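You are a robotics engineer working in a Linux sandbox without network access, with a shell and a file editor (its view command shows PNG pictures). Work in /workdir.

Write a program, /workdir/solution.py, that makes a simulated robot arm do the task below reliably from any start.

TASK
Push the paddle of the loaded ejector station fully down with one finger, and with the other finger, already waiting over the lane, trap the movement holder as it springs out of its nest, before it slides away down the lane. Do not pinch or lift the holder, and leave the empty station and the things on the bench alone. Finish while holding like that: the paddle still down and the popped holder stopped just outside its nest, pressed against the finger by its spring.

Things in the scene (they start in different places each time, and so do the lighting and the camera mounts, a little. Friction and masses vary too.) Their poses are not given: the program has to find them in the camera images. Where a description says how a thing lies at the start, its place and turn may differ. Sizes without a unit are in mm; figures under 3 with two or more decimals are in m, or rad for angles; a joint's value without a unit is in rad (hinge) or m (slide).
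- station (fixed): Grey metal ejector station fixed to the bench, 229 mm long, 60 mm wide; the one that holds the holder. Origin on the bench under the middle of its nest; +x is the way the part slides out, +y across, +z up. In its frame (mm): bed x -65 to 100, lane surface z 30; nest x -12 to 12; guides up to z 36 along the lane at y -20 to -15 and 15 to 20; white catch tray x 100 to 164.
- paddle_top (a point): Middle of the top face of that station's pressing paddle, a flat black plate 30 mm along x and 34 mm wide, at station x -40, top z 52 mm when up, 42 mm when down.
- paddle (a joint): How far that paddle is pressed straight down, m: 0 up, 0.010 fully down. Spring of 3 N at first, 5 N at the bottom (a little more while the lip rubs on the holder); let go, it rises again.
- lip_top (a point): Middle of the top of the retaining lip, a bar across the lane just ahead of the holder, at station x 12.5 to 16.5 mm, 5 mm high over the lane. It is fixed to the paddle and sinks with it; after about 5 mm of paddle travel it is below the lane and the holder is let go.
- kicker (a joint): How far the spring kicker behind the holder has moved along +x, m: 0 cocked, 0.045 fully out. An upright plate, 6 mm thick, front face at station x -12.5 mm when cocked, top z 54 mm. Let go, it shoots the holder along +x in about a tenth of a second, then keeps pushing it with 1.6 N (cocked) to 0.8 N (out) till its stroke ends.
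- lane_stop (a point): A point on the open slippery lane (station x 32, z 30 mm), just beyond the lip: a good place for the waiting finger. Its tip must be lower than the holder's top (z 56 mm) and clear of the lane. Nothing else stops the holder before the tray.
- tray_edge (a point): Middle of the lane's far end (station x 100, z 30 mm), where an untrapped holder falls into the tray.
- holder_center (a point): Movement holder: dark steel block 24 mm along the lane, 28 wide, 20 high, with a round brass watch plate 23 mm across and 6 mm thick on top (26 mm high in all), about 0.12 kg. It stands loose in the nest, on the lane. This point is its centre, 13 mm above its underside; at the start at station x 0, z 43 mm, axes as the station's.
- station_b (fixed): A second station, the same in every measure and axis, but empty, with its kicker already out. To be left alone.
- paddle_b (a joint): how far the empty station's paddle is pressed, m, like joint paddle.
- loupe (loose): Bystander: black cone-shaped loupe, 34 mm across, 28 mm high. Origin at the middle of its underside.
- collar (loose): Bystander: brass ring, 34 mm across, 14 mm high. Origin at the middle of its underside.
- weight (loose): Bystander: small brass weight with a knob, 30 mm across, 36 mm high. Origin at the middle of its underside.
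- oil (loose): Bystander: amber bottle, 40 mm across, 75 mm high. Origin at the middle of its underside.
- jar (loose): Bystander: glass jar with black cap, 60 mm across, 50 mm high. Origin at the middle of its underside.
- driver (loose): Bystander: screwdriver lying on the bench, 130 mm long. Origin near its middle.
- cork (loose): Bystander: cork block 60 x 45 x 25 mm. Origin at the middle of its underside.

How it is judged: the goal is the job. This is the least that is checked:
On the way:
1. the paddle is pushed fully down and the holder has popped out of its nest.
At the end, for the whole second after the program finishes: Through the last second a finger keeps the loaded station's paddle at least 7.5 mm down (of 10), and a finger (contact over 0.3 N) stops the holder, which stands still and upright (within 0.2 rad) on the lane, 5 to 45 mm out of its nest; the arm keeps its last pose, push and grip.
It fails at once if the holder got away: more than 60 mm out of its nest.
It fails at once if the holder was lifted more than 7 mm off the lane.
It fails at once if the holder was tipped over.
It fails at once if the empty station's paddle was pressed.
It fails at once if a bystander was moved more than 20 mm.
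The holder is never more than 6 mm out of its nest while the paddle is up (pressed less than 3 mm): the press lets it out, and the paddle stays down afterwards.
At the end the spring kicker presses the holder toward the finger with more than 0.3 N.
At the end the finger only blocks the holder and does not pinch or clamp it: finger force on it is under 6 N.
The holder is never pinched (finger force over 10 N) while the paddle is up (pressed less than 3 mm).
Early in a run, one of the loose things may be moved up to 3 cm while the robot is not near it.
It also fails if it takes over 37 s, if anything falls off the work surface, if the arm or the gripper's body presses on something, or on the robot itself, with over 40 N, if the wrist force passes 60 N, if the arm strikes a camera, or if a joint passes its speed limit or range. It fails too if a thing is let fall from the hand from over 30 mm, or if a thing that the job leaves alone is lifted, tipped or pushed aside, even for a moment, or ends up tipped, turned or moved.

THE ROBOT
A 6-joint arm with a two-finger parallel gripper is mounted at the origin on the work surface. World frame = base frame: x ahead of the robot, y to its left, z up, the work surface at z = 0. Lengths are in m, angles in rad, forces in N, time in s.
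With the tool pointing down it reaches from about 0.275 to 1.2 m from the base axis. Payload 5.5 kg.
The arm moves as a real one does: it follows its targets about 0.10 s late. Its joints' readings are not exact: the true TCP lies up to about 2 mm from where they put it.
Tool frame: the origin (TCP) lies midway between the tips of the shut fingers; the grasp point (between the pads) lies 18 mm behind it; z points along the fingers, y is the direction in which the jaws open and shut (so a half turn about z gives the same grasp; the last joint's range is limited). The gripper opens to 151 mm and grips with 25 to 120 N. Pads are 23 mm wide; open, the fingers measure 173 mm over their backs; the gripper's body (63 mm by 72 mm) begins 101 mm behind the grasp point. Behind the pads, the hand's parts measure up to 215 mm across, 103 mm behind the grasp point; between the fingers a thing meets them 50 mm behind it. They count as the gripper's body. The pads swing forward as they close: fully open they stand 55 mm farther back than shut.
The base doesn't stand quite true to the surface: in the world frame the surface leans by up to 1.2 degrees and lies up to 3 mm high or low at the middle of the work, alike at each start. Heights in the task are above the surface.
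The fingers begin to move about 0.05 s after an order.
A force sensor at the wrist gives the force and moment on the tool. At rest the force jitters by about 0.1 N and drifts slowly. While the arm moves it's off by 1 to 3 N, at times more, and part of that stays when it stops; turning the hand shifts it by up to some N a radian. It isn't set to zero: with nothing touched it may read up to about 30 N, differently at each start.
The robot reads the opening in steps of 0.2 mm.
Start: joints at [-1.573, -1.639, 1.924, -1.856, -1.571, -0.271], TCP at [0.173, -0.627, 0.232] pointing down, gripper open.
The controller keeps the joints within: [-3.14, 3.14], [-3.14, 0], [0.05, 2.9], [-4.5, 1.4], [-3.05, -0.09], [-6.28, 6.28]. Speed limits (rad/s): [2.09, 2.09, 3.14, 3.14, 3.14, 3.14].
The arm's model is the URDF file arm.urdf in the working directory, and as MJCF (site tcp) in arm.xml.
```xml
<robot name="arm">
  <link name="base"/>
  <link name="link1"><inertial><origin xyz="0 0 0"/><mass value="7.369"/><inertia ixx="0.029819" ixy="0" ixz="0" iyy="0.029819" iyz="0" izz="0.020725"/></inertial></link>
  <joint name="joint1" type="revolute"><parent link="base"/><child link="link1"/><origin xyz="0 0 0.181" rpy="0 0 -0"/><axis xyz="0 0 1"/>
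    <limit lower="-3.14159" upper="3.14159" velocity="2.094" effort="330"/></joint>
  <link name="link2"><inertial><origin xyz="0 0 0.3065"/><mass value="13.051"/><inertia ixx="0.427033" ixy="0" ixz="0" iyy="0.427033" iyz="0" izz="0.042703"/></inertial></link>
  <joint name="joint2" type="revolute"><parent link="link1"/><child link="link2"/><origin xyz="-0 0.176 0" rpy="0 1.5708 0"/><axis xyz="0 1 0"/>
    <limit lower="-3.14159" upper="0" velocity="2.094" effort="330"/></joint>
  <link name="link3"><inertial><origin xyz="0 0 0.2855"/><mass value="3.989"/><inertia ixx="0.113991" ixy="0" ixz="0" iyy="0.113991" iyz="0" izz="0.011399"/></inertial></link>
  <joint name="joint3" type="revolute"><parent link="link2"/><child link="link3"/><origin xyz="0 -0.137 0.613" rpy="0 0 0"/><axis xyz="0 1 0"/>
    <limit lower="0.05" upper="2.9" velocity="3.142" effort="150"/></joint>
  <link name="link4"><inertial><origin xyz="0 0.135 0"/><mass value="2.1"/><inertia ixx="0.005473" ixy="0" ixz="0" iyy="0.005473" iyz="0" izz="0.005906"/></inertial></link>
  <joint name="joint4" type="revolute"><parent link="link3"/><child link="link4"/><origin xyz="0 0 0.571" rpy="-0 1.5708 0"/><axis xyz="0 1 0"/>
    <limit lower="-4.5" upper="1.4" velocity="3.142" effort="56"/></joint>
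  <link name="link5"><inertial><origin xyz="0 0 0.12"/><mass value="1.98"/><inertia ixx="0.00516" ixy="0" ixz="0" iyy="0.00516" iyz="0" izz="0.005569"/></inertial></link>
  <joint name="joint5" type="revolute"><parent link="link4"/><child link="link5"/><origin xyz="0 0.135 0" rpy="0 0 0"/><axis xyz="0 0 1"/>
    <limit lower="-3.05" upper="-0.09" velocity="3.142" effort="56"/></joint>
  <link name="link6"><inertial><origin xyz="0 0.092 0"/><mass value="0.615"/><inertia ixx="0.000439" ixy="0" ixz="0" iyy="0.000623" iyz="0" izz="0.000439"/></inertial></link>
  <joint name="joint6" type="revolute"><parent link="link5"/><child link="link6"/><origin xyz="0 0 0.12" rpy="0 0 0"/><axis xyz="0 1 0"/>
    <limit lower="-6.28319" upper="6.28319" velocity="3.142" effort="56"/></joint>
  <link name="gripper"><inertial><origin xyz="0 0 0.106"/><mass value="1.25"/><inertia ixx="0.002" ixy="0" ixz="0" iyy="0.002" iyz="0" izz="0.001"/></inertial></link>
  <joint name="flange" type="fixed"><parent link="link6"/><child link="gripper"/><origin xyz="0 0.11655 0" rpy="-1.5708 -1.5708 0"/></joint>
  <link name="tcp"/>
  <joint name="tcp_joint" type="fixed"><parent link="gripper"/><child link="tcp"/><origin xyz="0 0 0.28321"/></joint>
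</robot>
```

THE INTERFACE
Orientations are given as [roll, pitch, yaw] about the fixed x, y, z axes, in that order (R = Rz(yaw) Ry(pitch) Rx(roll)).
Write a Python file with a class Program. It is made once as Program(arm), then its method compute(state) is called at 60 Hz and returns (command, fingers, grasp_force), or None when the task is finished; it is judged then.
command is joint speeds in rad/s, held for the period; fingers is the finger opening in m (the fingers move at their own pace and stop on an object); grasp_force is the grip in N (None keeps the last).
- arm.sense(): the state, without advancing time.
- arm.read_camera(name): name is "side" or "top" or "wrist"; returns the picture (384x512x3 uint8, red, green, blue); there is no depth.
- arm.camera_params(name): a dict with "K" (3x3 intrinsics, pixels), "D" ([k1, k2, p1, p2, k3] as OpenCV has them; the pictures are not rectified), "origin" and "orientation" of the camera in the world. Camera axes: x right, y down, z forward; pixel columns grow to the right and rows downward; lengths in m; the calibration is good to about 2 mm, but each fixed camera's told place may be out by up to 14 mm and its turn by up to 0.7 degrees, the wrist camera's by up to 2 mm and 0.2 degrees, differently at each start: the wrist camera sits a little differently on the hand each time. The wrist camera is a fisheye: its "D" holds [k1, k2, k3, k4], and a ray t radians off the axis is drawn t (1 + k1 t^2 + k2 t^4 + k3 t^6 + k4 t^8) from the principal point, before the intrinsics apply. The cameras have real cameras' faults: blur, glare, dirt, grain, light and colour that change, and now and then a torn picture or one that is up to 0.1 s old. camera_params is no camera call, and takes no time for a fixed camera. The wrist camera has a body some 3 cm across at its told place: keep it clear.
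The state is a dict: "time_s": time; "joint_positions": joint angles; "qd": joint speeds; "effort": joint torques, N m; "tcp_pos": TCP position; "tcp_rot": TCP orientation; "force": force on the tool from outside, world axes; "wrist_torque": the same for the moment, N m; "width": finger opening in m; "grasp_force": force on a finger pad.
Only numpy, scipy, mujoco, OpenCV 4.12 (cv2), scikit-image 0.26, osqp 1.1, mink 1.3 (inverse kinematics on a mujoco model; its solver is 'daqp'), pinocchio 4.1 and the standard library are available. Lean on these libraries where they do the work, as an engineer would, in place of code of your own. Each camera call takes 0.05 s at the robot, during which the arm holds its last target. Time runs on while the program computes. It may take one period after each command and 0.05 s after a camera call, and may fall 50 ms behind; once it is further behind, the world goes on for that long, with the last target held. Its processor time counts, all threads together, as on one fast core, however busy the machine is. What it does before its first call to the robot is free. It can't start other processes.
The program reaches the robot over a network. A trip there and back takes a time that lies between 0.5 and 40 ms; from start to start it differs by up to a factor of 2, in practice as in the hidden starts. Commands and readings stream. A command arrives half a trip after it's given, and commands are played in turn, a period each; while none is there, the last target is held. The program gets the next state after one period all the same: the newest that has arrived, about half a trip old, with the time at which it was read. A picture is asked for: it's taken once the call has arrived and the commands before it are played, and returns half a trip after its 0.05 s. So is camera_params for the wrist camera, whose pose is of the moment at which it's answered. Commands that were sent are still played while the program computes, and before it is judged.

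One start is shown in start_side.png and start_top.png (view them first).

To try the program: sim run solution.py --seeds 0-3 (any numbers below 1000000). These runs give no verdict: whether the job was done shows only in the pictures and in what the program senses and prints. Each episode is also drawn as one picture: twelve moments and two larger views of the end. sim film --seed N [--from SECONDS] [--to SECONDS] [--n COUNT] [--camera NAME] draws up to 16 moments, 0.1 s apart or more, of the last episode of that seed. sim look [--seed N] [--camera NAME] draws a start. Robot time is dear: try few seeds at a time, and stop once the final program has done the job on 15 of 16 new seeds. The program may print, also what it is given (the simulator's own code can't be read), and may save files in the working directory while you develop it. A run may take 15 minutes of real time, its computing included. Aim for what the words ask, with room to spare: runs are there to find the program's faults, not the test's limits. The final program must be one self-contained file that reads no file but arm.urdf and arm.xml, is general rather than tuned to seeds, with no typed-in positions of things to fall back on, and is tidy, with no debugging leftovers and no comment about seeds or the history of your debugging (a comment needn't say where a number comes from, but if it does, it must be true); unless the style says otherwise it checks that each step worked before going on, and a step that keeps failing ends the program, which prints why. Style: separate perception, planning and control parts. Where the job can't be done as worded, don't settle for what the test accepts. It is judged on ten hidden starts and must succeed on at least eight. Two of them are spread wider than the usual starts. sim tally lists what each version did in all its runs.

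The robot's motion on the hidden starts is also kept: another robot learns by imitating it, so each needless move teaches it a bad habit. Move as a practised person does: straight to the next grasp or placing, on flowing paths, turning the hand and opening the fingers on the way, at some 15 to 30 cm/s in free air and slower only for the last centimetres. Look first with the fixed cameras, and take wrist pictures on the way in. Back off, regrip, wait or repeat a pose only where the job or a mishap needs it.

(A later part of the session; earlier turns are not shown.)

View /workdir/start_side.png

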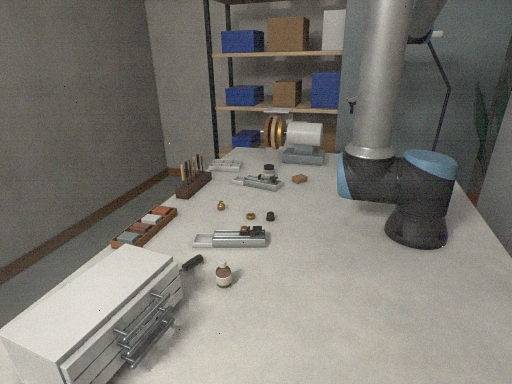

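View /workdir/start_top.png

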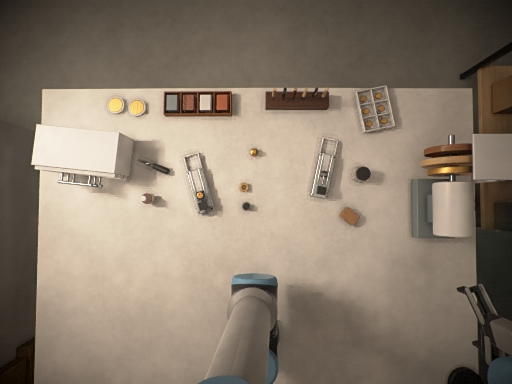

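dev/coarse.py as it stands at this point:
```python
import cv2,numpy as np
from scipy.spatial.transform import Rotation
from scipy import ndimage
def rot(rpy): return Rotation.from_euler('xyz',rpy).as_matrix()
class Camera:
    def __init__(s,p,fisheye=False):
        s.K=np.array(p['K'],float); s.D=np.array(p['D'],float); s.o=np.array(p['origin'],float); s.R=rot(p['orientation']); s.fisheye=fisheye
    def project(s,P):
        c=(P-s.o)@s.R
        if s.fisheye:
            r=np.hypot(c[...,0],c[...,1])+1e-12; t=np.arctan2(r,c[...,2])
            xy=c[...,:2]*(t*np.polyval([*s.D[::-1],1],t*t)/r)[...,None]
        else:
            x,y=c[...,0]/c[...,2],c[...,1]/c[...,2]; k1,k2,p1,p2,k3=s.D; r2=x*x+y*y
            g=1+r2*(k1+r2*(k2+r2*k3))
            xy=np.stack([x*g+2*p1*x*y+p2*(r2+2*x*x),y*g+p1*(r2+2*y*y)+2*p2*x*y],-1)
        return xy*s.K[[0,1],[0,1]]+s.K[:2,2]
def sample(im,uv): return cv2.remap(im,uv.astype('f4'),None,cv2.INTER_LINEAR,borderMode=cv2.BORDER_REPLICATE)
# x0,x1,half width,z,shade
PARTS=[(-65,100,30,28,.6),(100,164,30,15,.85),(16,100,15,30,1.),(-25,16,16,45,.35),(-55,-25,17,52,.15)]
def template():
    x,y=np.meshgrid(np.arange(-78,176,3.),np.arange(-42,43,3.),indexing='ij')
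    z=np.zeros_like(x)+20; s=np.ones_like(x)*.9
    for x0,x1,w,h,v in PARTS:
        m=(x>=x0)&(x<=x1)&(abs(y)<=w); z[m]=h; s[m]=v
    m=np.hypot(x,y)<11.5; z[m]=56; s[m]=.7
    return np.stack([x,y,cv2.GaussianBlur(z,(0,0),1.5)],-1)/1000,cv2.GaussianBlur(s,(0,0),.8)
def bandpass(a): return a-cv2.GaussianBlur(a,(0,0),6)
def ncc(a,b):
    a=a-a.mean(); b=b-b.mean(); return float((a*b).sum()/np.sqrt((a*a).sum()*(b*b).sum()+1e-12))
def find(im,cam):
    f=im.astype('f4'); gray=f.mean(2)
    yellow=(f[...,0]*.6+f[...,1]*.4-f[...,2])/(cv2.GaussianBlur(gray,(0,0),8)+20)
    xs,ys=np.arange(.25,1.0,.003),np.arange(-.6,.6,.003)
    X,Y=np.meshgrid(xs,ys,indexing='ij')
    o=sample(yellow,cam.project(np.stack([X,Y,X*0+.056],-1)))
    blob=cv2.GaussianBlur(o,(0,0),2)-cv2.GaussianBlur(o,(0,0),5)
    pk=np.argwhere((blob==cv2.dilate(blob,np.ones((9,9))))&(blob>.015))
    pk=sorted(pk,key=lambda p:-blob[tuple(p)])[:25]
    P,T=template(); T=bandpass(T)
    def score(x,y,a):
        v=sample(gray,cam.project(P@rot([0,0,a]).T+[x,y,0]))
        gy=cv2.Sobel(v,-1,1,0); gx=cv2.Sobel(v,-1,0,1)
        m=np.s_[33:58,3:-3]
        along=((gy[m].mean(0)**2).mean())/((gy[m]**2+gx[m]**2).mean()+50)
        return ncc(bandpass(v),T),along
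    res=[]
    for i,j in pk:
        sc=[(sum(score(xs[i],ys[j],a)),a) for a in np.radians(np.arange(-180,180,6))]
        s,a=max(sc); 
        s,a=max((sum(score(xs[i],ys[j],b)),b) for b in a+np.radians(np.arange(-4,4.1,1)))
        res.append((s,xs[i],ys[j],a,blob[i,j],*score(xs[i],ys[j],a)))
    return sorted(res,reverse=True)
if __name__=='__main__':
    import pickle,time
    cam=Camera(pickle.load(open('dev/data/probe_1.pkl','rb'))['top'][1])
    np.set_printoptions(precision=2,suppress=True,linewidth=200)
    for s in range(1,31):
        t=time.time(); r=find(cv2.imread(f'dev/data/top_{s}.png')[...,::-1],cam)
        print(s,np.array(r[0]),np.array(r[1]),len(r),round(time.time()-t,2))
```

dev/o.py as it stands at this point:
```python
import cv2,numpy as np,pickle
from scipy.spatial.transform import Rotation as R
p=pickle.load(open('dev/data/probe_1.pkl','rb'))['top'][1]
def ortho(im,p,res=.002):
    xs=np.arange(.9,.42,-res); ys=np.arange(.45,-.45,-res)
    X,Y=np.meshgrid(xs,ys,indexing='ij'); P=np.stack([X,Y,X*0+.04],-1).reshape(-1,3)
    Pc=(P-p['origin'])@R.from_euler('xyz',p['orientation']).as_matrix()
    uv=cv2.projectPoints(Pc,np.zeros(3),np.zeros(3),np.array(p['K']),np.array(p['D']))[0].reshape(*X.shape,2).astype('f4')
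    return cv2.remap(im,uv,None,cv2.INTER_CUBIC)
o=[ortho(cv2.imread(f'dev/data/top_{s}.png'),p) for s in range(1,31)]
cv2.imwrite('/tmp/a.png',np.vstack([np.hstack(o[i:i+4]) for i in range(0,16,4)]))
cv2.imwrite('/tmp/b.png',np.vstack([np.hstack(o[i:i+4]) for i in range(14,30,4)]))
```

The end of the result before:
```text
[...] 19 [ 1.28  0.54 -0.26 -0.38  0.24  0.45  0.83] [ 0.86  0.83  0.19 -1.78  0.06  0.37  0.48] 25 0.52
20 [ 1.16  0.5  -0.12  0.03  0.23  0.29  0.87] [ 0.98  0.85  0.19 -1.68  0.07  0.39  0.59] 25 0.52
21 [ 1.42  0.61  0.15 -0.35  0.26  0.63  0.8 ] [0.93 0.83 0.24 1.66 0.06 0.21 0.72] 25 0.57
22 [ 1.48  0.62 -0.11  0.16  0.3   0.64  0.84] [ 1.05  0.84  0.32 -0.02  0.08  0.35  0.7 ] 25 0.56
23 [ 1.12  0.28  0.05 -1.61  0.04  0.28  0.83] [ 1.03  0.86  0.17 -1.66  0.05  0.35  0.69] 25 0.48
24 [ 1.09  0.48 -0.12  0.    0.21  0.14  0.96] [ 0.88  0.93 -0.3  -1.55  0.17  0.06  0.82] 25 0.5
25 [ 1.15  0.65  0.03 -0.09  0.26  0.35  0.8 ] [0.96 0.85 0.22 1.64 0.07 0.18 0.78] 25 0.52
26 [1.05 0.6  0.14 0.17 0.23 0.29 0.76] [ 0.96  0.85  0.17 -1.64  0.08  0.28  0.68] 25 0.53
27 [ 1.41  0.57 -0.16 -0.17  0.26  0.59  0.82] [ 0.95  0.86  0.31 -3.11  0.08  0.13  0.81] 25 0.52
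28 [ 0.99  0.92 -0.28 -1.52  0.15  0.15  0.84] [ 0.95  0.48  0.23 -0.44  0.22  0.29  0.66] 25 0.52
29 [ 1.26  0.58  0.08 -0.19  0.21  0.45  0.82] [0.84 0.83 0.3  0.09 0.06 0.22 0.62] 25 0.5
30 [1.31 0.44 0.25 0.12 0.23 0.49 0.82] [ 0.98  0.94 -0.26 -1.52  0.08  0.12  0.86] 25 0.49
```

```bash
cd /workdir; cat > dev/hover.py <<'E'
import numpy as np, pickle, os, mujoco
exec(open('dev/coarse.py').read().split("if __name__")[0])
class Program:
    def __init__(s, arm):
        s.arm=arm; s.m=mujoco.MjModel.from_xml_path('arm.xml'); s.d=mujoco.MjData(s.m); s.g=s.run(); s.log=[]; s.w=.15
    def fk(s,q):
        s.d.qpos[:]=q; mujoco.mj_kinematics(s.m,s.d); mujoco.mj_comPos(s.m,s.d)
        return s.d.site_xpos[0].copy(), s.d.site_xmat[0].reshape(3,3).copy()
    def step(s,p,R):
        q=s.q.copy()
        for _ in range(3):
            p0,R0=s.fk(q); J=np.zeros((6,6)); mujoco.mj_jacSite(s.m,s.d,J[:3],J[3:],0)
            q+=np.linalg.solve(J,np.r_[p-p0,Rotation.from_matrix(R@R0.T).as_rotvec()])
        v=(q-s.q)*60; s.q=q; return v
    def move(s,p,R,T):
        p0,R0=s.fk(s.q); rv=Rotation.from_matrix(R@R0.T).as_rotvec()
        for t in np.linspace(0,1,int(T*60))[1:]:
            u=t*t*(3-2*t); yield s.step(p0+u*(p-p0),Rotation.from_rotvec(u*rv).as_matrix()@R0)
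    def run(s):
        a=s.arm; s.q=s.st['joint_positions'].copy()
        im=a.read_camera('top'); p=a.camera_params('top'); D={'top':(im,p),'w':[]}
        r=[x for x in find(im,Camera(p)) if x[1]<.75 and x[4]>.12][0]; print(r); D['r']=r
        R=rot([np.pi,0,r[3]-np.pi/2]); s.w=.065
        for z,T in ((.22,3.5),(.16,.6),(.12,.5),(.085,.5)):
            yield from s.move(np.array([r[1],r[2],z]),R,T)
            for _ in range(20): yield np.zeros(6)
            D['w'].append((a.read_camera('wrist'),a.camera_params('wrist'),a.sense())); print(s.q-s.st['joint_positions'],s.st['width'])
        D['side']=(a.read_camera('side'),a.camera_params('side')); D['log']=s.log
        pickle.dump(D,open('dev/data/hover_%d.pkl'%len([f for f in os.listdir('dev/data') if 'hover' in f]),'wb'))
    def compute(s, st):
        s.st=st; v=next(s.g,None)
        if v is None: return None
        s.log.append((st,s.q.copy()))
        return v,s.w,40
E
sim run dev/hover.py --seeds 1-2; python -c "
import pickle,cv2,numpy as np
o=[]
for k in (0,1):
    D=pickle.load(open(f'dev/data/hover_{k}.pkl','rb'))
    o.append(np.hstack([cv2.resize(w[0][100:280,150:350,::-1],None,fx=2.5,fy=2.5,interpolation=cv2.INTER_CUBIC) for w in D['w']]))
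cv2.imwrite('/tmp/a.png',np.vstack(o))"; ls pics
```

View /tmp/a.png

```text
seed 1: ran (8.62 s, 0.33 s of it while the program computed)
  peaks (forces smoothed over 0.04 s; joint_speed as a share of its limit): {'wrist_N': 1.42, 'joint_speed': 0.18}
  printed:
    (np.float32(1.5355368), np.float64(0.5140000000000002), np.float64(-0.2639999999999997), np.float64(0.4188790204786391), np.float32(0.181779), 0.6825554865564849, np.float32(0.85298127))
    [-4.29682173e-05  2.56324104e-05  1.31188303e-05 -3.83006363e-05
      1.67569349e-05  1.63720457e-06] 0.064944
    [ 7.03086032e-06 -1.97171619e-05 -3.87759823e-05 -5.50609465e-05
      1.65553067e-05 -2.47192887e-05] 0.064944
    [ 2.96606123e-05 -2.02441866e-05  5.43157497e-05 -4.93995227e-05
     -5.41029750e-06  2.59866565e-05] 0.064944
    [-2.71011774e-06  3.09248694e-05 -3.51588491e-06 -5.68078992e-05
      1.98056077e-05  6.55373753e-06] 0.064944
seed 2: ran (9.24 s, 0.85 s of it while the program computed)
  peaks (forces smoothed over 0.04 s; joint_speed as a share of its limit): {'wrist_N': 1.42, 'joint_speed': 0.51}
  printed:
    (np.float32(1.178529), np.float64(0.5260000000000002), np.float64(0.2610000000000008), np.float64(-0.3665191429188092), np.float32(0.2873187), 0.34091456139153287, np.float32(0.83761454))
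    [ 1.56098962e-05 -2.52869072e-05  6.08671135e-06 -6.74198238e-06
     -2.77153088e-05  7.20658023e-05] 0.064944
    [ 5.13642040e-05  4.37860779e-06 -1.44469960e-05 -4.28022085e-05
     -4.19389894e-05  2.19234704e-05] 0.064944
    [ 6.31019648e-05 -3.39812008e-05  2.46725248e-05 -4.28540612e-05
     -1.80192048e-05  1.86302966e-05] 0.064944
    [ 4.15607636e-05 -1.95276401e-05  2.63148680e-05 -1.80077659e-05
     -3.60834041e-05 -1.70114180e-05] 0.064944
seed 1 drawn, picture: /workdir/pics/film_4_1.png
seed 2 drawn, picture: /workdir/pics/film_4_2.png
2 run
film_4_1.png
film_4_2.png
look_1.png
look_2.png
look_3.png
look_4.png
look_5.png
look_6.png
look_7.png
look_8.png
look_9.png
```

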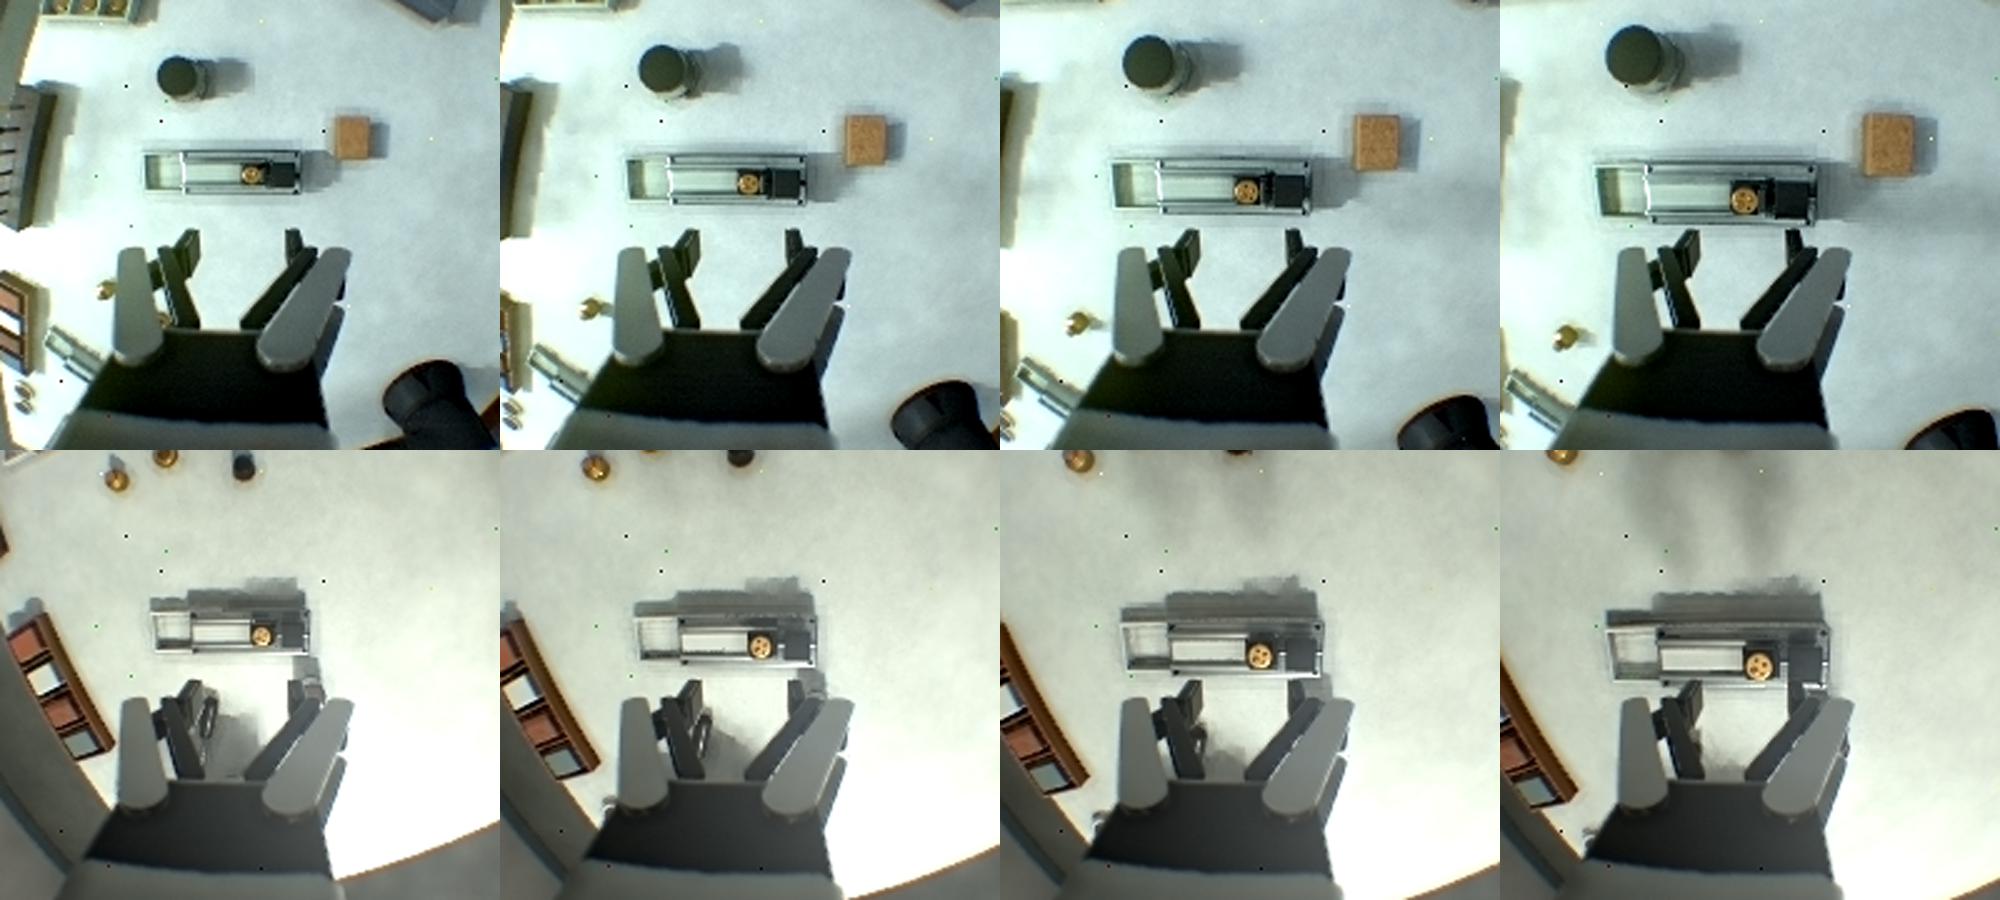

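```bash
cd /workdir; cat > dev/v.py <<'E'
import pickle,sys; sys.path.insert(0,'dev')
from coarse import *
o=[]
for k in (0,1):
    D=pickle.load(open(f'dev/data/hover_{k}.pkl','rb')); r=D['r']; row=[]
    for i in (1,3):
        im,p,st=D['w'][i]; cam=Camera(p,True)
        y,x=np.meshgrid(np.arange(.07,-.07,-.00033),np.arange(-.1,.19,.00033),indexing='ij')
        P=np.stack([x,y,x*0+.03],-1)@rot([0,0,r[3]]).T+[r[1],r[2],0]
        row.append(cv2.remap(im,cam.project(P).astype('f4'),None,cv2.INTER_CUBIC)[...,::-1])
        R=rot(st['tcp_rot']); print((cam.o-st['tcp_pos'])@R, Rotation.from_matrix(R.T@cam.R).as_euler('xyz'))
    o.append(np.hstack(row))
cv2.imwrite('/tmp/a.png',np.vstack(o))
E
python dev/v.py
```

View /tmp/a.png

View /workdir/pics/film_4_2.png

```text
[ 0.08647457  0.01727002 -0.22256975] [-3.25787659e-01 -7.54009273e-05  1.57163065e+00]
[ 0.08649311  0.01729048 -0.2225802 ] [-3.25774240e-01 -1.10043546e-04  1.57165776e+00]
[ 0.08647043  0.01727107 -0.22258164] [-3.25744056e-01 -7.76670809e-05  1.57170136e+00]
[ 0.08648157  0.01728104 -0.22260075] [-3.25744620e-01 -1.46909268e-04  1.57163098e+00]
```

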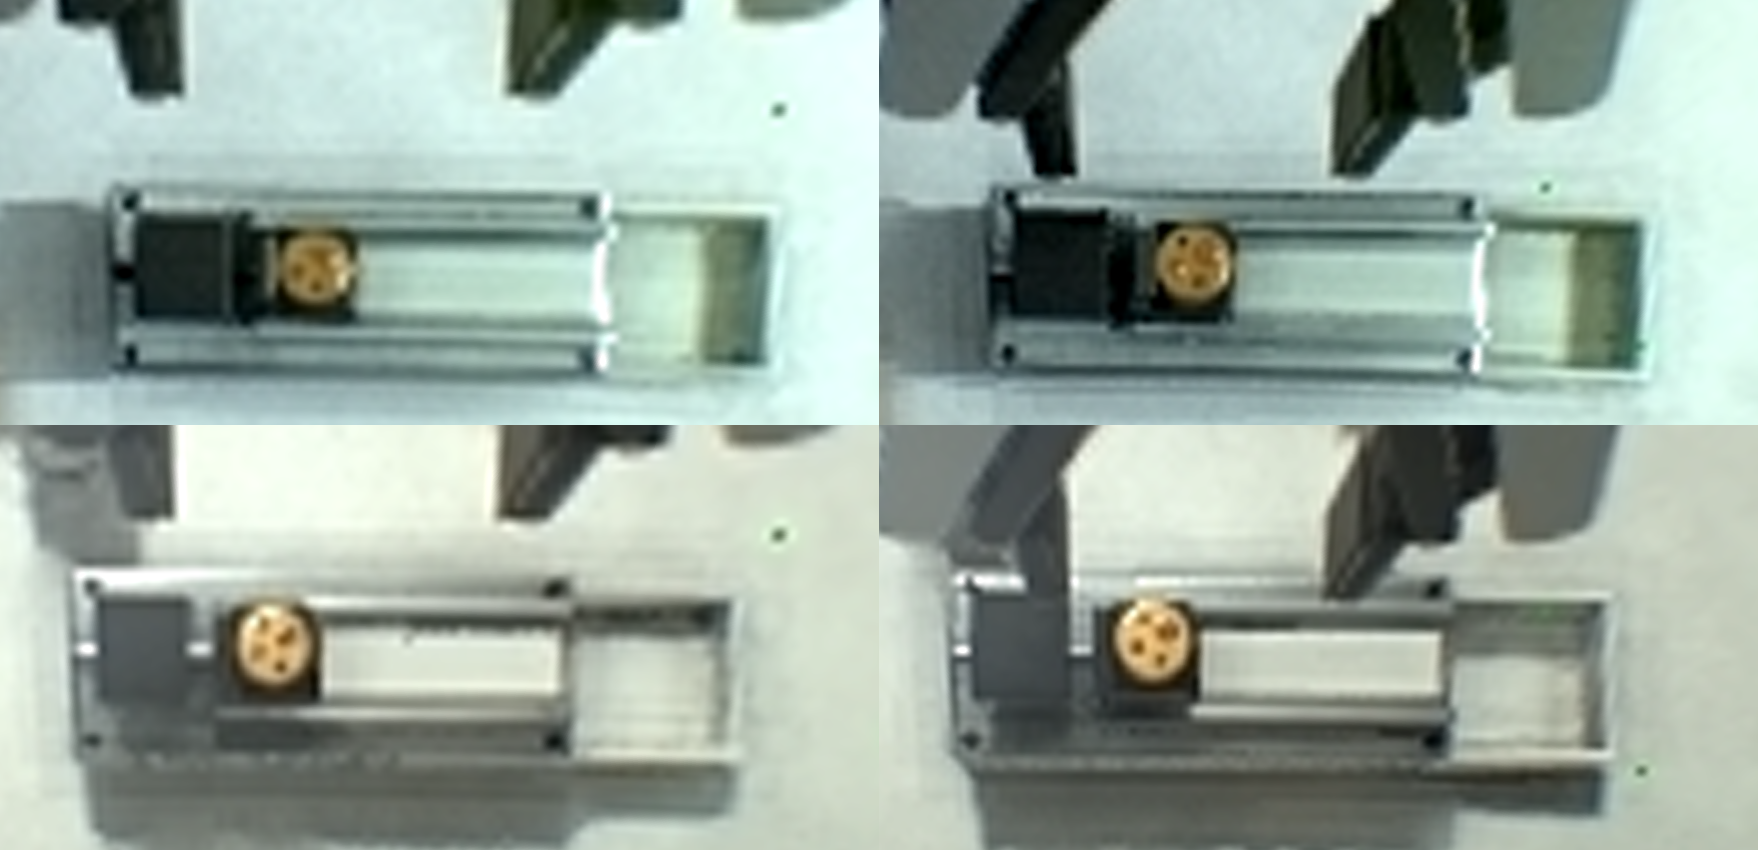

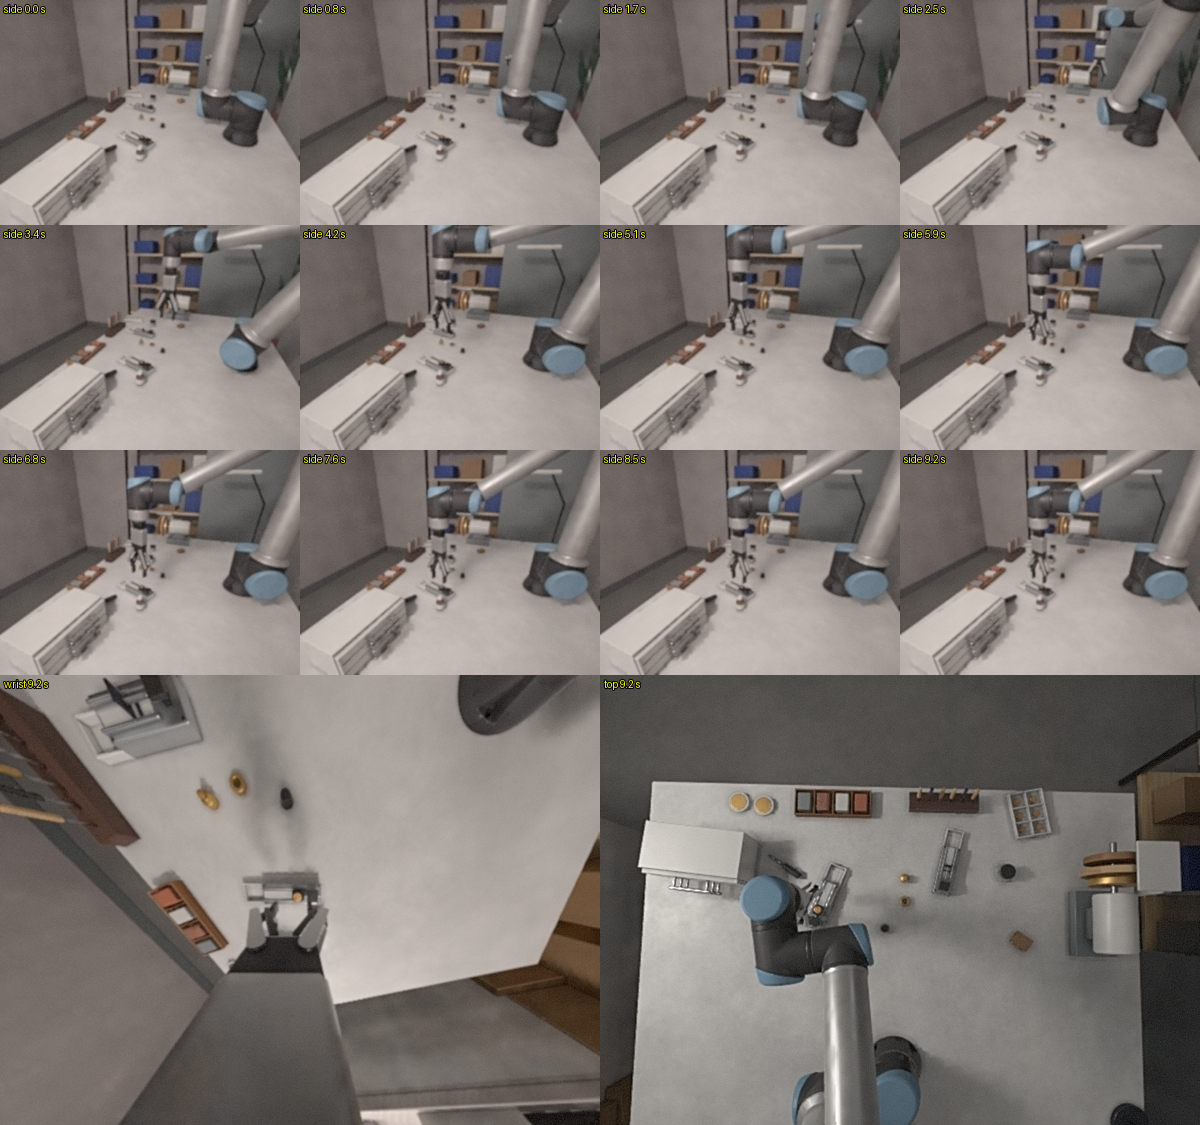

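```bash
cd /workdir; cat > dev/cal.py <<'E'
import pickle,sys; sys.path.insert(0,'dev')
from coarse import *
from scipy.optimize import least_squares
np.set_printoptions(precision=2,suppress=True,linewidth=200)
for k,g in ((0,(.004,-.019)),(1,(-.008,-.001))):
    D=pickle.load(open(f'dev/data/hover_{k}.pkl','rb')); r=D['r']; R=rot([0,0,r[3]]); o=np.array([r[1],r[2],0])
    L=np.array([[0,0,56],[-59,25,30],[-59,-25,30],[94,25,30],[94,-25,30]])/1000+[*g,0]
    obs=[]
    for im,p,st in D['w']:
        cam=Camera(p,True); f=cv2.resize(im,None,fx=8,fy=8,interpolation=cv2.INTER_CUBIC).astype('f4'); gr=np.log(f.mean(2).clip(0)+20)
        dk=cv2.GaussianBlur(gr,(0,0),14)-cv2.GaussianBlur(gr,(0,0),6)
        ye=cv2.GaussianBlur((f[...,0]-f[...,2]).clip(10,50),(0,0),24)
        uv=[]
        for i,u in enumerate(((cam.project(L@R.T+o)+.5)*8-.5).astype(int)):
            w=(dk if i else ye)[u[1]-16:u[1]+17,u[0]-16:u[0]+17]; a,b=np.unravel_index(w.argmax(),w.shape); uv.append((u+[b-16,a-16]+.5)/8-.5)
        obs.append((cam,np.array(uv)))
    s=least_squares(lambda x:np.concatenate([(c.project(x.reshape(-1,3)/1000@R.T+o)-u).ravel() for c,u in obs]),L.ravel()*1000,loss='soft_l1',f_scale=.2)
    X=s.x.reshape(-1,3); print(X-X[0]*[1,1,0], np.abs(s.fun).reshape(4,-1).max(1))
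    def m(x):
        P=np.array([[0,0,56],[x[4],x[6],30.5],[x[4],-x[6],30.5],[x[5],x[6],30.5],[x[5],-x[6],30.5]])/1000
        P=(P@rot([0,0,x[3]/100]).T+x[:3]/1000)@R.T+o
        return np.concatenate([(c.project(P)-u).ravel() for c,u in obs])
    s=least_squares(m,[0,0,0,0,-59,94,25],loss='soft_l1',f_scale=.2); print(s.x,s.fun.std())
E
python dev/cal.py
```

```text
[[  0.     0.    49.29]
 [-59.72  26.97  29.42]
 [-56.08 -29.16  59.54]
 [ 91.84  24.17  27.95]
 [ 90.9  -26.48  28.87]] [0.67 0.45 0.27 0.23]
[  2.27 -22.26  -2.15  -1.43 -59.61  91.65  25.85] 0.25050242895322533
[[  0.     0.    74.91]
 [-53.76  40.33  22.76]
 [-58.16 -22.12  41.66]
 [ 90.72  25.82  40.58]
 [ 91.21 -21.75  40.06]] [0.96 0.82 0.32 3.46]
[-10.32  -8.17   7.85  -1.45 -58.28  91.22  25.23] 0.9704222452948009
```

```bash
cd /workdir; cat > solution.py <<'E'
"""Press the loaded ejector station's paddle with one finger and trap the holder with the other.

Perception finds the loaded station in the top picture and refines its pose in wrist pictures
taken on the way in. Planning gives the hand's pose and one flowing path to it. Control follows
the path and presses the paddle by feel. Units are m, rad, N and s.
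"""
from collections import deque
from dataclasses import dataclass

import cv2
import mujoco
import numpy as np
from scipy.interpolate import BPoly
from scipy.optimize import least_squares
from scipy.spatial.transform import Rotation

cv2.setNumThreads(1)

DT = 1 / 60
UP = np.array([0.0, 0.0, 1.0])

# The station, in its own frame.
PLATE_TOP = np.array([0.0, 0.0, 0.056])
PLATE_RADIUS = 0.0115
PADDLE_TOP = np.array([-0.040, 0.0, 0.052])
PADDLE_TRAVEL = 0.010
# The black screws at the bed's corners, as measured in wrist pictures.
SCREWS = np.array([[x, y, 0.0305] for x in (-0.0595, 0.092) for y in (-0.0255, 0.0255)])

# The hand.
FINGER_THICKNESS = 0.011
FULL_OPENING = 0.151
FULL_SETBACK = 0.055
GRIP_FORCE = 60.0


class StepFailed(Exception):
    """A step of the job did not work; the message says why."""


def rotation(rpy):
    return Rotation.from_euler("xyz", rpy).as_matrix()


def to_world(points, pose):
    """Station-frame points in the world, for a station pose (x, y, z, heading)."""
    c, s = np.cos(pose[3]), np.sin(pose[3])
    return points @ np.array([[c, s, 0], [-s, c, 0], [0, 0, 1]]) + pose[:3]


def smoothstep(u):
    u = np.clip(u, 0.0, 1.0)
    return u * u * (3 - 2 * u)


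# ---------------------------------------------------------------- perception

@dataclass
class Camera:
    K: np.ndarray
    D: np.ndarray
    origin: np.ndarray
    axes: np.ndarray

    @classmethod
    def from_params(cls, params):
        return cls(np.array(params["K"]), np.array(params["D"]),
                   np.array(params["origin"]), rotation(params["orientation"]))

    def carried(self, old_tool, new_tool):
        """This camera after the tool that carries it has gone from one pose to another."""
        turn = new_tool[1] @ old_tool[1].T
        return Camera(self.K, self.D, new_tool[0] + turn @ (self.origin - old_tool[0]),
                      turn @ self.axes)

    def project(self, points):
        """Pixels of world points, given in an array of any shape."""
        local = (points.reshape(-1, 3) - self.origin) @ self.axes
        x, y = local[:, 0] / local[:, 2], local[:, 1] / local[:, 2]
        r2 = x * x + y * y
        if len(self.D) == 4:
            radius = np.sqrt(r2) + 1e-12
            angle = np.arctan(radius)
            gain = angle * np.polyval([*self.D[::-1], 1.0], angle * angle) / radius
            u, v = x * gain, y * gain
        else:
            k1, k2, p1, p2, k3 = self.D
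            gain = np.polyval([k3, k2, k1, 1.0], r2)
            u = x * gain + 2 * p1 * x * y + p2 * (r2 + 2 * x * x)
            v = y * gain + 2 * p2 * x * y + p1 * (r2 + 2 * y * y)
        pixels = np.stack([u, v], -1) * self.K.diagonal()[:2] + self.K[:2, 2]
        return pixels.reshape(*points.shape[:-1], 2)


class View:
    """A picture as brightness and brass-colour channels that can be read at world points."""

    def __init__(self, picture, camera):
        rgb = picture.astype(np.float32)
        self.camera = camera
        self.grey = cv2.transform(rgb, np.full((1, 3), 1 / 3))
        yellow = cv2.transform(rgb, np.array([[0.7, 0.3, -1.0]]))
        self.brass = yellow / (cv2.blur(self.grey, (31, 31)) + 20)

    def sample(self, points, *channels):
        pixels = self.camera.project(points).astype(np.float32).reshape(-1, points.shape[-2], 2)
        return [cv2.remap(channel, pixels, None, cv2.INTER_LINEAR, borderMode=cv2.BORDER_REPLICATE)
                .reshape(points.shape[:-1]) for channel in channels]


def grid(x_range, y_range, z, step):
    x, y = np.meshgrid(np.arange(x_range[0], x_range[1] + step / 2, step),
                       np.arange(y_range[0], y_range[1] + step / 2, step), indexing="ij")
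    return np.stack([x, y, np.full_like(x, z)], -1)


def blob_response(image, inner, outer):
    return cv2.GaussianBlur(image, (0, 0), inner) - cv2.GaussianBlur(image, (0, 0), outer)


def correlation(samples, template):
    """Normalised correlation of each row of samples with the template."""
    a = samples - samples.mean(-1, keepdims=True)
    b = template - template.mean()
    return a @ b / (np.linalg.norm(a, axis=-1) * np.linalg.norm(b) + 1e-9)


def brass_spots(view, points, step, count):
    """The places in a grid of points that look most like the round brass plate."""
    size = PLATE_RADIUS / step
    response = blob_response(view.sample(points, view.brass)[0], 0.55 * size, 1.3 * size)
    window = np.ones((2 * int(size) + 1,) * 2)
    peaks = (response == cv2.dilate(response, window)) & (response > 0.03)
    return points[peaks][np.argsort(-response[peaks])[:count]]


class StationTemplate:
    """Rates how much the surroundings of a brass spot look like a loaded station."""

    def __init__(self):
        self.points = grid((-0.052, 0.096), (-0.036, 0.036), 0.032, 0.004)
        x, y = self.points[..., 0], self.points[..., 1]
        from_plate = np.hypot(x, y)
        self.points[(x < 0.014) & (abs(y) < 0.017), 2] = PADDLE_TOP[2]
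        self.points[from_plate < PLATE_RADIUS, 2] = PLATE_TOP[2]
        self.plate = (from_plate < PLATE_RADIUS).ravel().astype(float)
        self.strip = (abs(y) < 0.013) & ((x < -0.026) | (x > 0.022))
        self.lane = (x[self.strip] > 0).astype(float)
        self.beside_lane = x[:, 0] > 0.022

    def rate(self, view, plate, headings):
        """For each heading: dark paddle and bright lane, a lone brass disc, straight rails."""
        origin = plate - PLATE_TOP
        points = np.stack([to_world(self.points, np.r_[origin, h]) for h in headings])
        grey, brass = view.sample(points, view.grey, view.brass)
        shading = correlation(grey[:, self.strip], self.lane)
        disc = correlation(brass.reshape(len(headings), -1), self.plate)
        across = np.diff(grey[:, self.beside_lane], axis=2)
        rails = [(side.mean(1) ** 2).mean(1) / ((side ** 2).mean((1, 2)) + 10)
                 for side in np.array_split(across, 2, axis=2)]
        return shading.clip(0) * disc.clip(0) * np.sqrt(rails[0] * rails[1])

    def best(self, view, plates, headings):
        """The rating and station pose that fit best among the spots and headings."""
        best = (0.0, None)
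        for plate in plates:
            ratings = self.rate(view, plate, headings)
            if ratings.max() > best[0]:
                best = (ratings.max(), np.r_[plate - PLATE_TOP, headings[ratings.argmax()]])
        return best


class StationFinder:
    MIN_RATING = 0.2

    def __init__(self):
        self.template = StationTemplate()
        self.bench = grid((0.25, 1.05), (-0.6, 0.6), PLATE_TOP[2], 0.003)
        self.near_nest = grid((-0.06, 0.06), (-0.06, 0.06), PLATE_TOP[2], 0.001)
        self.near_screws = SCREWS[:, None, None] + grid((-0.016, 0.016), (-0.016, 0.016), 0, 0.001)

    def search(self, view):
        """The loaded station's rough pose from a picture of the whole bench, or None."""
        plates = brass_spots(view, self.bench, 0.003, count=12)
        rating, pose = self.template.best(view, plates, np.radians(np.arange(-180, 180, 4)))
        return pose if rating > self.MIN_RATING else None
E
cat > dev/tc.py <<'E'
import sys,pickle,time; sys.path.insert(0,'.')
from solution import *
np.set_printoptions(precision=2,suppress=True,linewidth=200)
cam=Camera.from_params(pickle.load(open('dev/data/probe_1.pkl','rb'))['top'][1]); F=StationFinder()
for s in range(1,31):
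    v=View(cv2.imread(f'dev/data/top_{s}.png')[...,::-1],cam); t=time.time(); F.search(v); t=time.time()-t
    r=sorted([(*F.template.best(v,[p],np.radians(np.arange(-180,180,4))),i) for i,p in enumerate(brass_spots(v,F.bench,.003,12))],key=lambda x:-x[0])
    print(s,*[f'{x[0]:.2f} {x[1]} #{x[2]}' for x in r[:2]],round(t,2))
E
python dev/tc.py
```

```text
1 0.66 [ 0.54 -0.29  0.    0.42] #0 0.15 [ 0.93 -0.45  0.   -1.47] #1 0.14
2 0.63 [ 0.53  0.26  0.   -0.35] #0 0.10 [ 0.9  -0.4   0.    1.68] #5 0.1
3 0.66 [ 0.58 -0.13  0.    0.07] #0 0.28 [ 0.95 -0.3   0.   -1.54] #7 0.11
4 0.53 [ 0.59  0.09  0.   -0.42] #1 0.26 [ 0.92 -0.28  0.   -1.54] #6 0.11
5 0.57 [ 0.6  -0.18  0.   -0.14] #0 0.19 [ 0.93 -0.25  0.   -1.54] #10 0.11
6 0.62 [ 0.49  0.24  0.   -0.14] #0 0.13 [ 0.93 -0.07  0.    1.61] #2 0.11
7 0.66 [ 0.54 -0.09  0.   -0.28] #0 0.16 [ 0.94 -0.3   0.   -1.54] #7 0.11
8 0.48 [0.44 0.33 0.   0.28] #0 0.20 [ 0.93 -0.27  0.   -1.54] #2 0.11
9 0.59 [ 0.56 -0.12  0.    0.28] #3 0.26 [ 0.94 -0.25  0.   -1.54] #9 0.11
10 0.66 [ 0.55  0.15  0.   -0.35] #0 0.19 [ 0.95 -0.26  0.   -1.54] #10 0.11
11 0.55 [ 0.51  0.25  0.   -0.42] #0 0.39 [ 0.93 -0.28  0.   -1.54] #3 0.11
12 0.69 [ 0.46 -0.17  0.   -0.28] #0 0.09 [ 0.82 -0.48  0.   -1.4 ] #1 0.11
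13 0.58 [ 0.57 -0.16  0.   -0.21] #0 0.14 [ 0.68 -0.02  0.   -1.68] #1 0.1
14 0.61 [ 0.52 -0.25  0.    0.35] #0 0.15 [0.7  0.02 0.   3.07] #2 0.1
15 0.63 [ 0.59  0.16  0.   -0.42] #0 0.09 [ 0.93 -0.49  0.   -1.47] #2 0.1
16 0.52 [ 0.46 -0.18  0.   -0.07] #0 0.09 [ 0.86 -0.43  0.    0.35] #4 0.1
17 0.65 [ 0.62  0.04  0.   -0.14] #0 0.15 [ 0.65 -0.05  0.   -1.47] #1 0.1
18 0.67 [ 0.56 -0.22  0.   -0.42] #0 0.16 [ 0.87 -0.44  0.    1.68] #6 0.1
19 0.58 [ 0.54 -0.26  0.   -0.42] #0 0.09 [0.84 0.47 0.   2.23] #8 0.1
20 0.63 [ 0.5  -0.12  0.    0.07] #0 0.17 [ 0.94 -0.25  0.   -1.4 ] #8 0.1
21 0.70 [ 0.61  0.15  0.   -0.35] #0 0.25 [0.68 0.02 0.   2.65] #5 0.1
22 0.67 [ 0.62 -0.11  0.    0.14] #0 0.19 [ 0.95 -0.09  0.    1.61] #11 0.1
23 0.54 [ 0.59  0.22  0.   -0.35] #0 0.22 [ 0.93 -0.27  0.   -1.47] #1 0.1
24 0.76 [ 0.48 -0.12  0.    0.  ] #1 0.22 [ 0.93 -0.3   0.   -1.54] #4 0.1
25 0.60 [ 0.65  0.03  0.   -0.07] #0 0.14 [ 0.96 -0.25  0.   -1.54] #10 0.11
26 0.57 [0.6  0.14 0.   0.21] #1 0.11 [ 0.91 -0.42  0.    1.33] #6 0.11
27 0.58 [ 0.57 -0.16  0.   -0.14] #0 0.19 [ 0.94 -0.28  0.   -1.68] #2 0.11
28 0.58 [ 0.48  0.23  0.   -0.42] #0 0.09 [ 0.92 -0.28  0.   -1.26] #2 0.11
29 0.59 [ 0.58  0.08  0.   -0.21] #2 0.14 [ 0.94 -0.28  0.   -1.47] #8 0.11
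30 0.63 [0.44 0.25 0.   0.14] #0 0.19 [ 0.92 -0.25  0.   -1.54] #10 0.11
```

```bash
cd /workdir; cat > dev/lag.py <<'E'
import pickle,sys; sys.path.insert(0,'.')
from solution import *
m=mujoco.MjModel.from_xml_path('arm.xml'); d=mujoco.MjData(m)
def fk(q): d.qpos[:]=q; mujoco.mj_kinematics(m,d); return d.site_xpos[0].copy()
D=pickle.load(open('dev/data/hover_0.pkl','rb'))
for st,q in D['log'][222:290]: print(f"{st['time_s']:.3f} {fk(q)[2]*1e3:.2f} {st['tcp_pos'][2]*1e3:.2f}",st['force'].round(2))
print([(round(s['time_s'],2),round(s['width'],3)) for s,q in D['log'][:100:10]])
E
python dev/lag.py; python -c "import matplotlib"
```

```text
4.092 220.00 220.01 [  2.36 -13.25  -6.34]
4.108 220.00 220.01 [  2.52 -13.27  -6.33]
4.125 220.00 220.02 [  2.32 -13.37  -6.38]
4.142 220.00 219.99 [  2.39 -13.25  -6.28]
4.158 220.00 219.99 [  2.35 -13.34  -6.3 ]
4.175 220.00 220.03 [  2.39 -13.34  -6.28]
4.192 220.00 219.99 [  2.35 -13.38  -6.31]
4.208 219.86 220.02 [  2.41 -13.39  -6.35]
4.333 219.43 219.97 [  2.38 -13.28  -6.32]
4.350 218.75 220.02 [  2.27 -13.25  -6.24]
4.367 217.83 220.02 [  2.35 -13.38  -6.3 ]
4.383 216.68 220.01 [  2.39 -13.26  -6.29]
4.400 215.31 219.99 [  2.27 -13.3   -5.95]
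4.417 213.76 219.94 [  2.41 -13.45  -5.71]
4.433 212.03 219.79 [  2.33 -13.54  -5.4 ]
4.450 210.14 219.55 [  2.25 -13.58  -5.04]
4.467 208.10 219.11 [  2.49 -13.44  -5.18]
4.483 205.95 218.50 [  2.46 -13.35  -4.68]
4.500 203.68 217.72 [  2.69 -13.16  -4.22]
4.517 201.32 216.70 [  3.18 -13.17  -4.44]
4.533 198.88 215.44 [  3.16 -13.31  -4.58]
4.550 196.38 214.09 [  4.13 -13.22  -4.08]
4.567 193.85 212.48 [  3.58 -13.61  -4.68]
4.583 191.29 210.64 [  2.96 -14.27  -4.22]
4.600 188.71 208.69 [  3.47 -13.99  -4.22]
4.617 186.15 206.64 [  3.1  -13.4   -4.94]
4.633 183.62 204.52 [  4.66 -13.46  -5.38]
4.650 181.12 202.24 [  3.98 -14.42  -5.19]
4.667 178.68 199.90 [  3.57 -14.27  -6.7 ]
4.683 176.32 197.48 [  3.2  -14.77  -6.46]
4.700 174.05 194.97 [  3.84 -14.93  -7.18]
4.717 171.90 192.43 [  3.33 -14.35  -6.  ]
4.733 169.86 189.87 [  3.29 -13.23  -4.91]
4.750 167.97 187.39 [  3.23 -13.37  -5.45]
4.767 166.24 184.83 [  3.06 -14.17  -6.27]
4.783 164.69 182.43 [  2.61 -14.41  -6.87]
4.800 163.32 179.96 [  2.47 -13.63  -5.94]
4.817 162.17 177.63 [  2.29 -13.56  -7.04]
4.833 161.25 175.31 [  2.63 -13.28  -6.53]
4.850 160.57 173.18 [  3.28 -13.38  -6.5 ]
4.867 160.14 171.17 [  2.82 -12.95  -7.06]
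4.883 160.00 169.29 [  2.71 -13.89  -6.82]
4.900 160.00 167.55 [  2.34 -13.19  -7.39]
4.917 160.00 165.99 [  1.98 -13.28  -7.82]
4.933 160.00 164.53 [  2.07 -13.67  -7.7 ]
4.950 160.00 163.27 [  1.81 -14.28  -8.07]
4.967 160.00 162.23 [  2.32 -14.6   -7.51]
4.983 160.00 161.42 [  1.92 -14.19  -6.91]
5.000 160.00 160.89 [  1.93 -13.9   -6.94]
5.017 160.00 160.46 [  2.36 -13.79  -6.56]
5.033 160.00 160.18 [  2.41 -13.56  -6.52]
5.050 160.00 160.05 [  2.19 -13.35  -6.6 ]
5.067 160.00 160.00 [  2.37 -13.45  -6.38]
5.083 160.00 159.91 [  2.36 -13.14  -6.29]
5.100 160.00 159.94 [  2.58 -13.13  -6.27]
5.117 160.00 159.92 [  2.6  -13.3   -5.97]
5.133 160.00 159.93 [  2.78 -13.21  -5.93]
5.150 160.00 159.89 [  2.64 -13.29  -5.81]
5.167 160.00 159.95 [  2.54 -13.21  -5.89]
5.183 160.00 159.90 [  2.58 -13.17  -5.76]
5.200 160.00 159.95 [  2.57 -13.15  -5.88]
5.217 160.00 159.99 [  2.61 -13.1   -5.93]
5.233 159.86 159.96 [  2.65 -12.97  -5.9 ]
5.367 159.46 160.00 [  2.61 -13.06  -5.81]
5.383 158.80 160.01 [  2.57 -13.11  -5.83]
5.400 157.93 160.00 [  2.56 -13.18  -5.89]
5.417 156.84 159.98 [  2.64 -13.13  -5.94]
5.433 155.57 160.01 [  2.61 -13.17  -5.82]
[(0.0, 0.151), (0.56, 0.143), (0.72, 0.119), (0.89, 0.086), (1.06, 0.065), (1.23, 0.065), (1.39, 0.065), (1.56, 0.065), (1.73, 0.065), (1.89, 0.065)]
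Traceback (most recent call last):
  File "<string>", line 1, in <module>
    import matplotlib
ModuleNotFoundError: No module named 'matplotlib'
```

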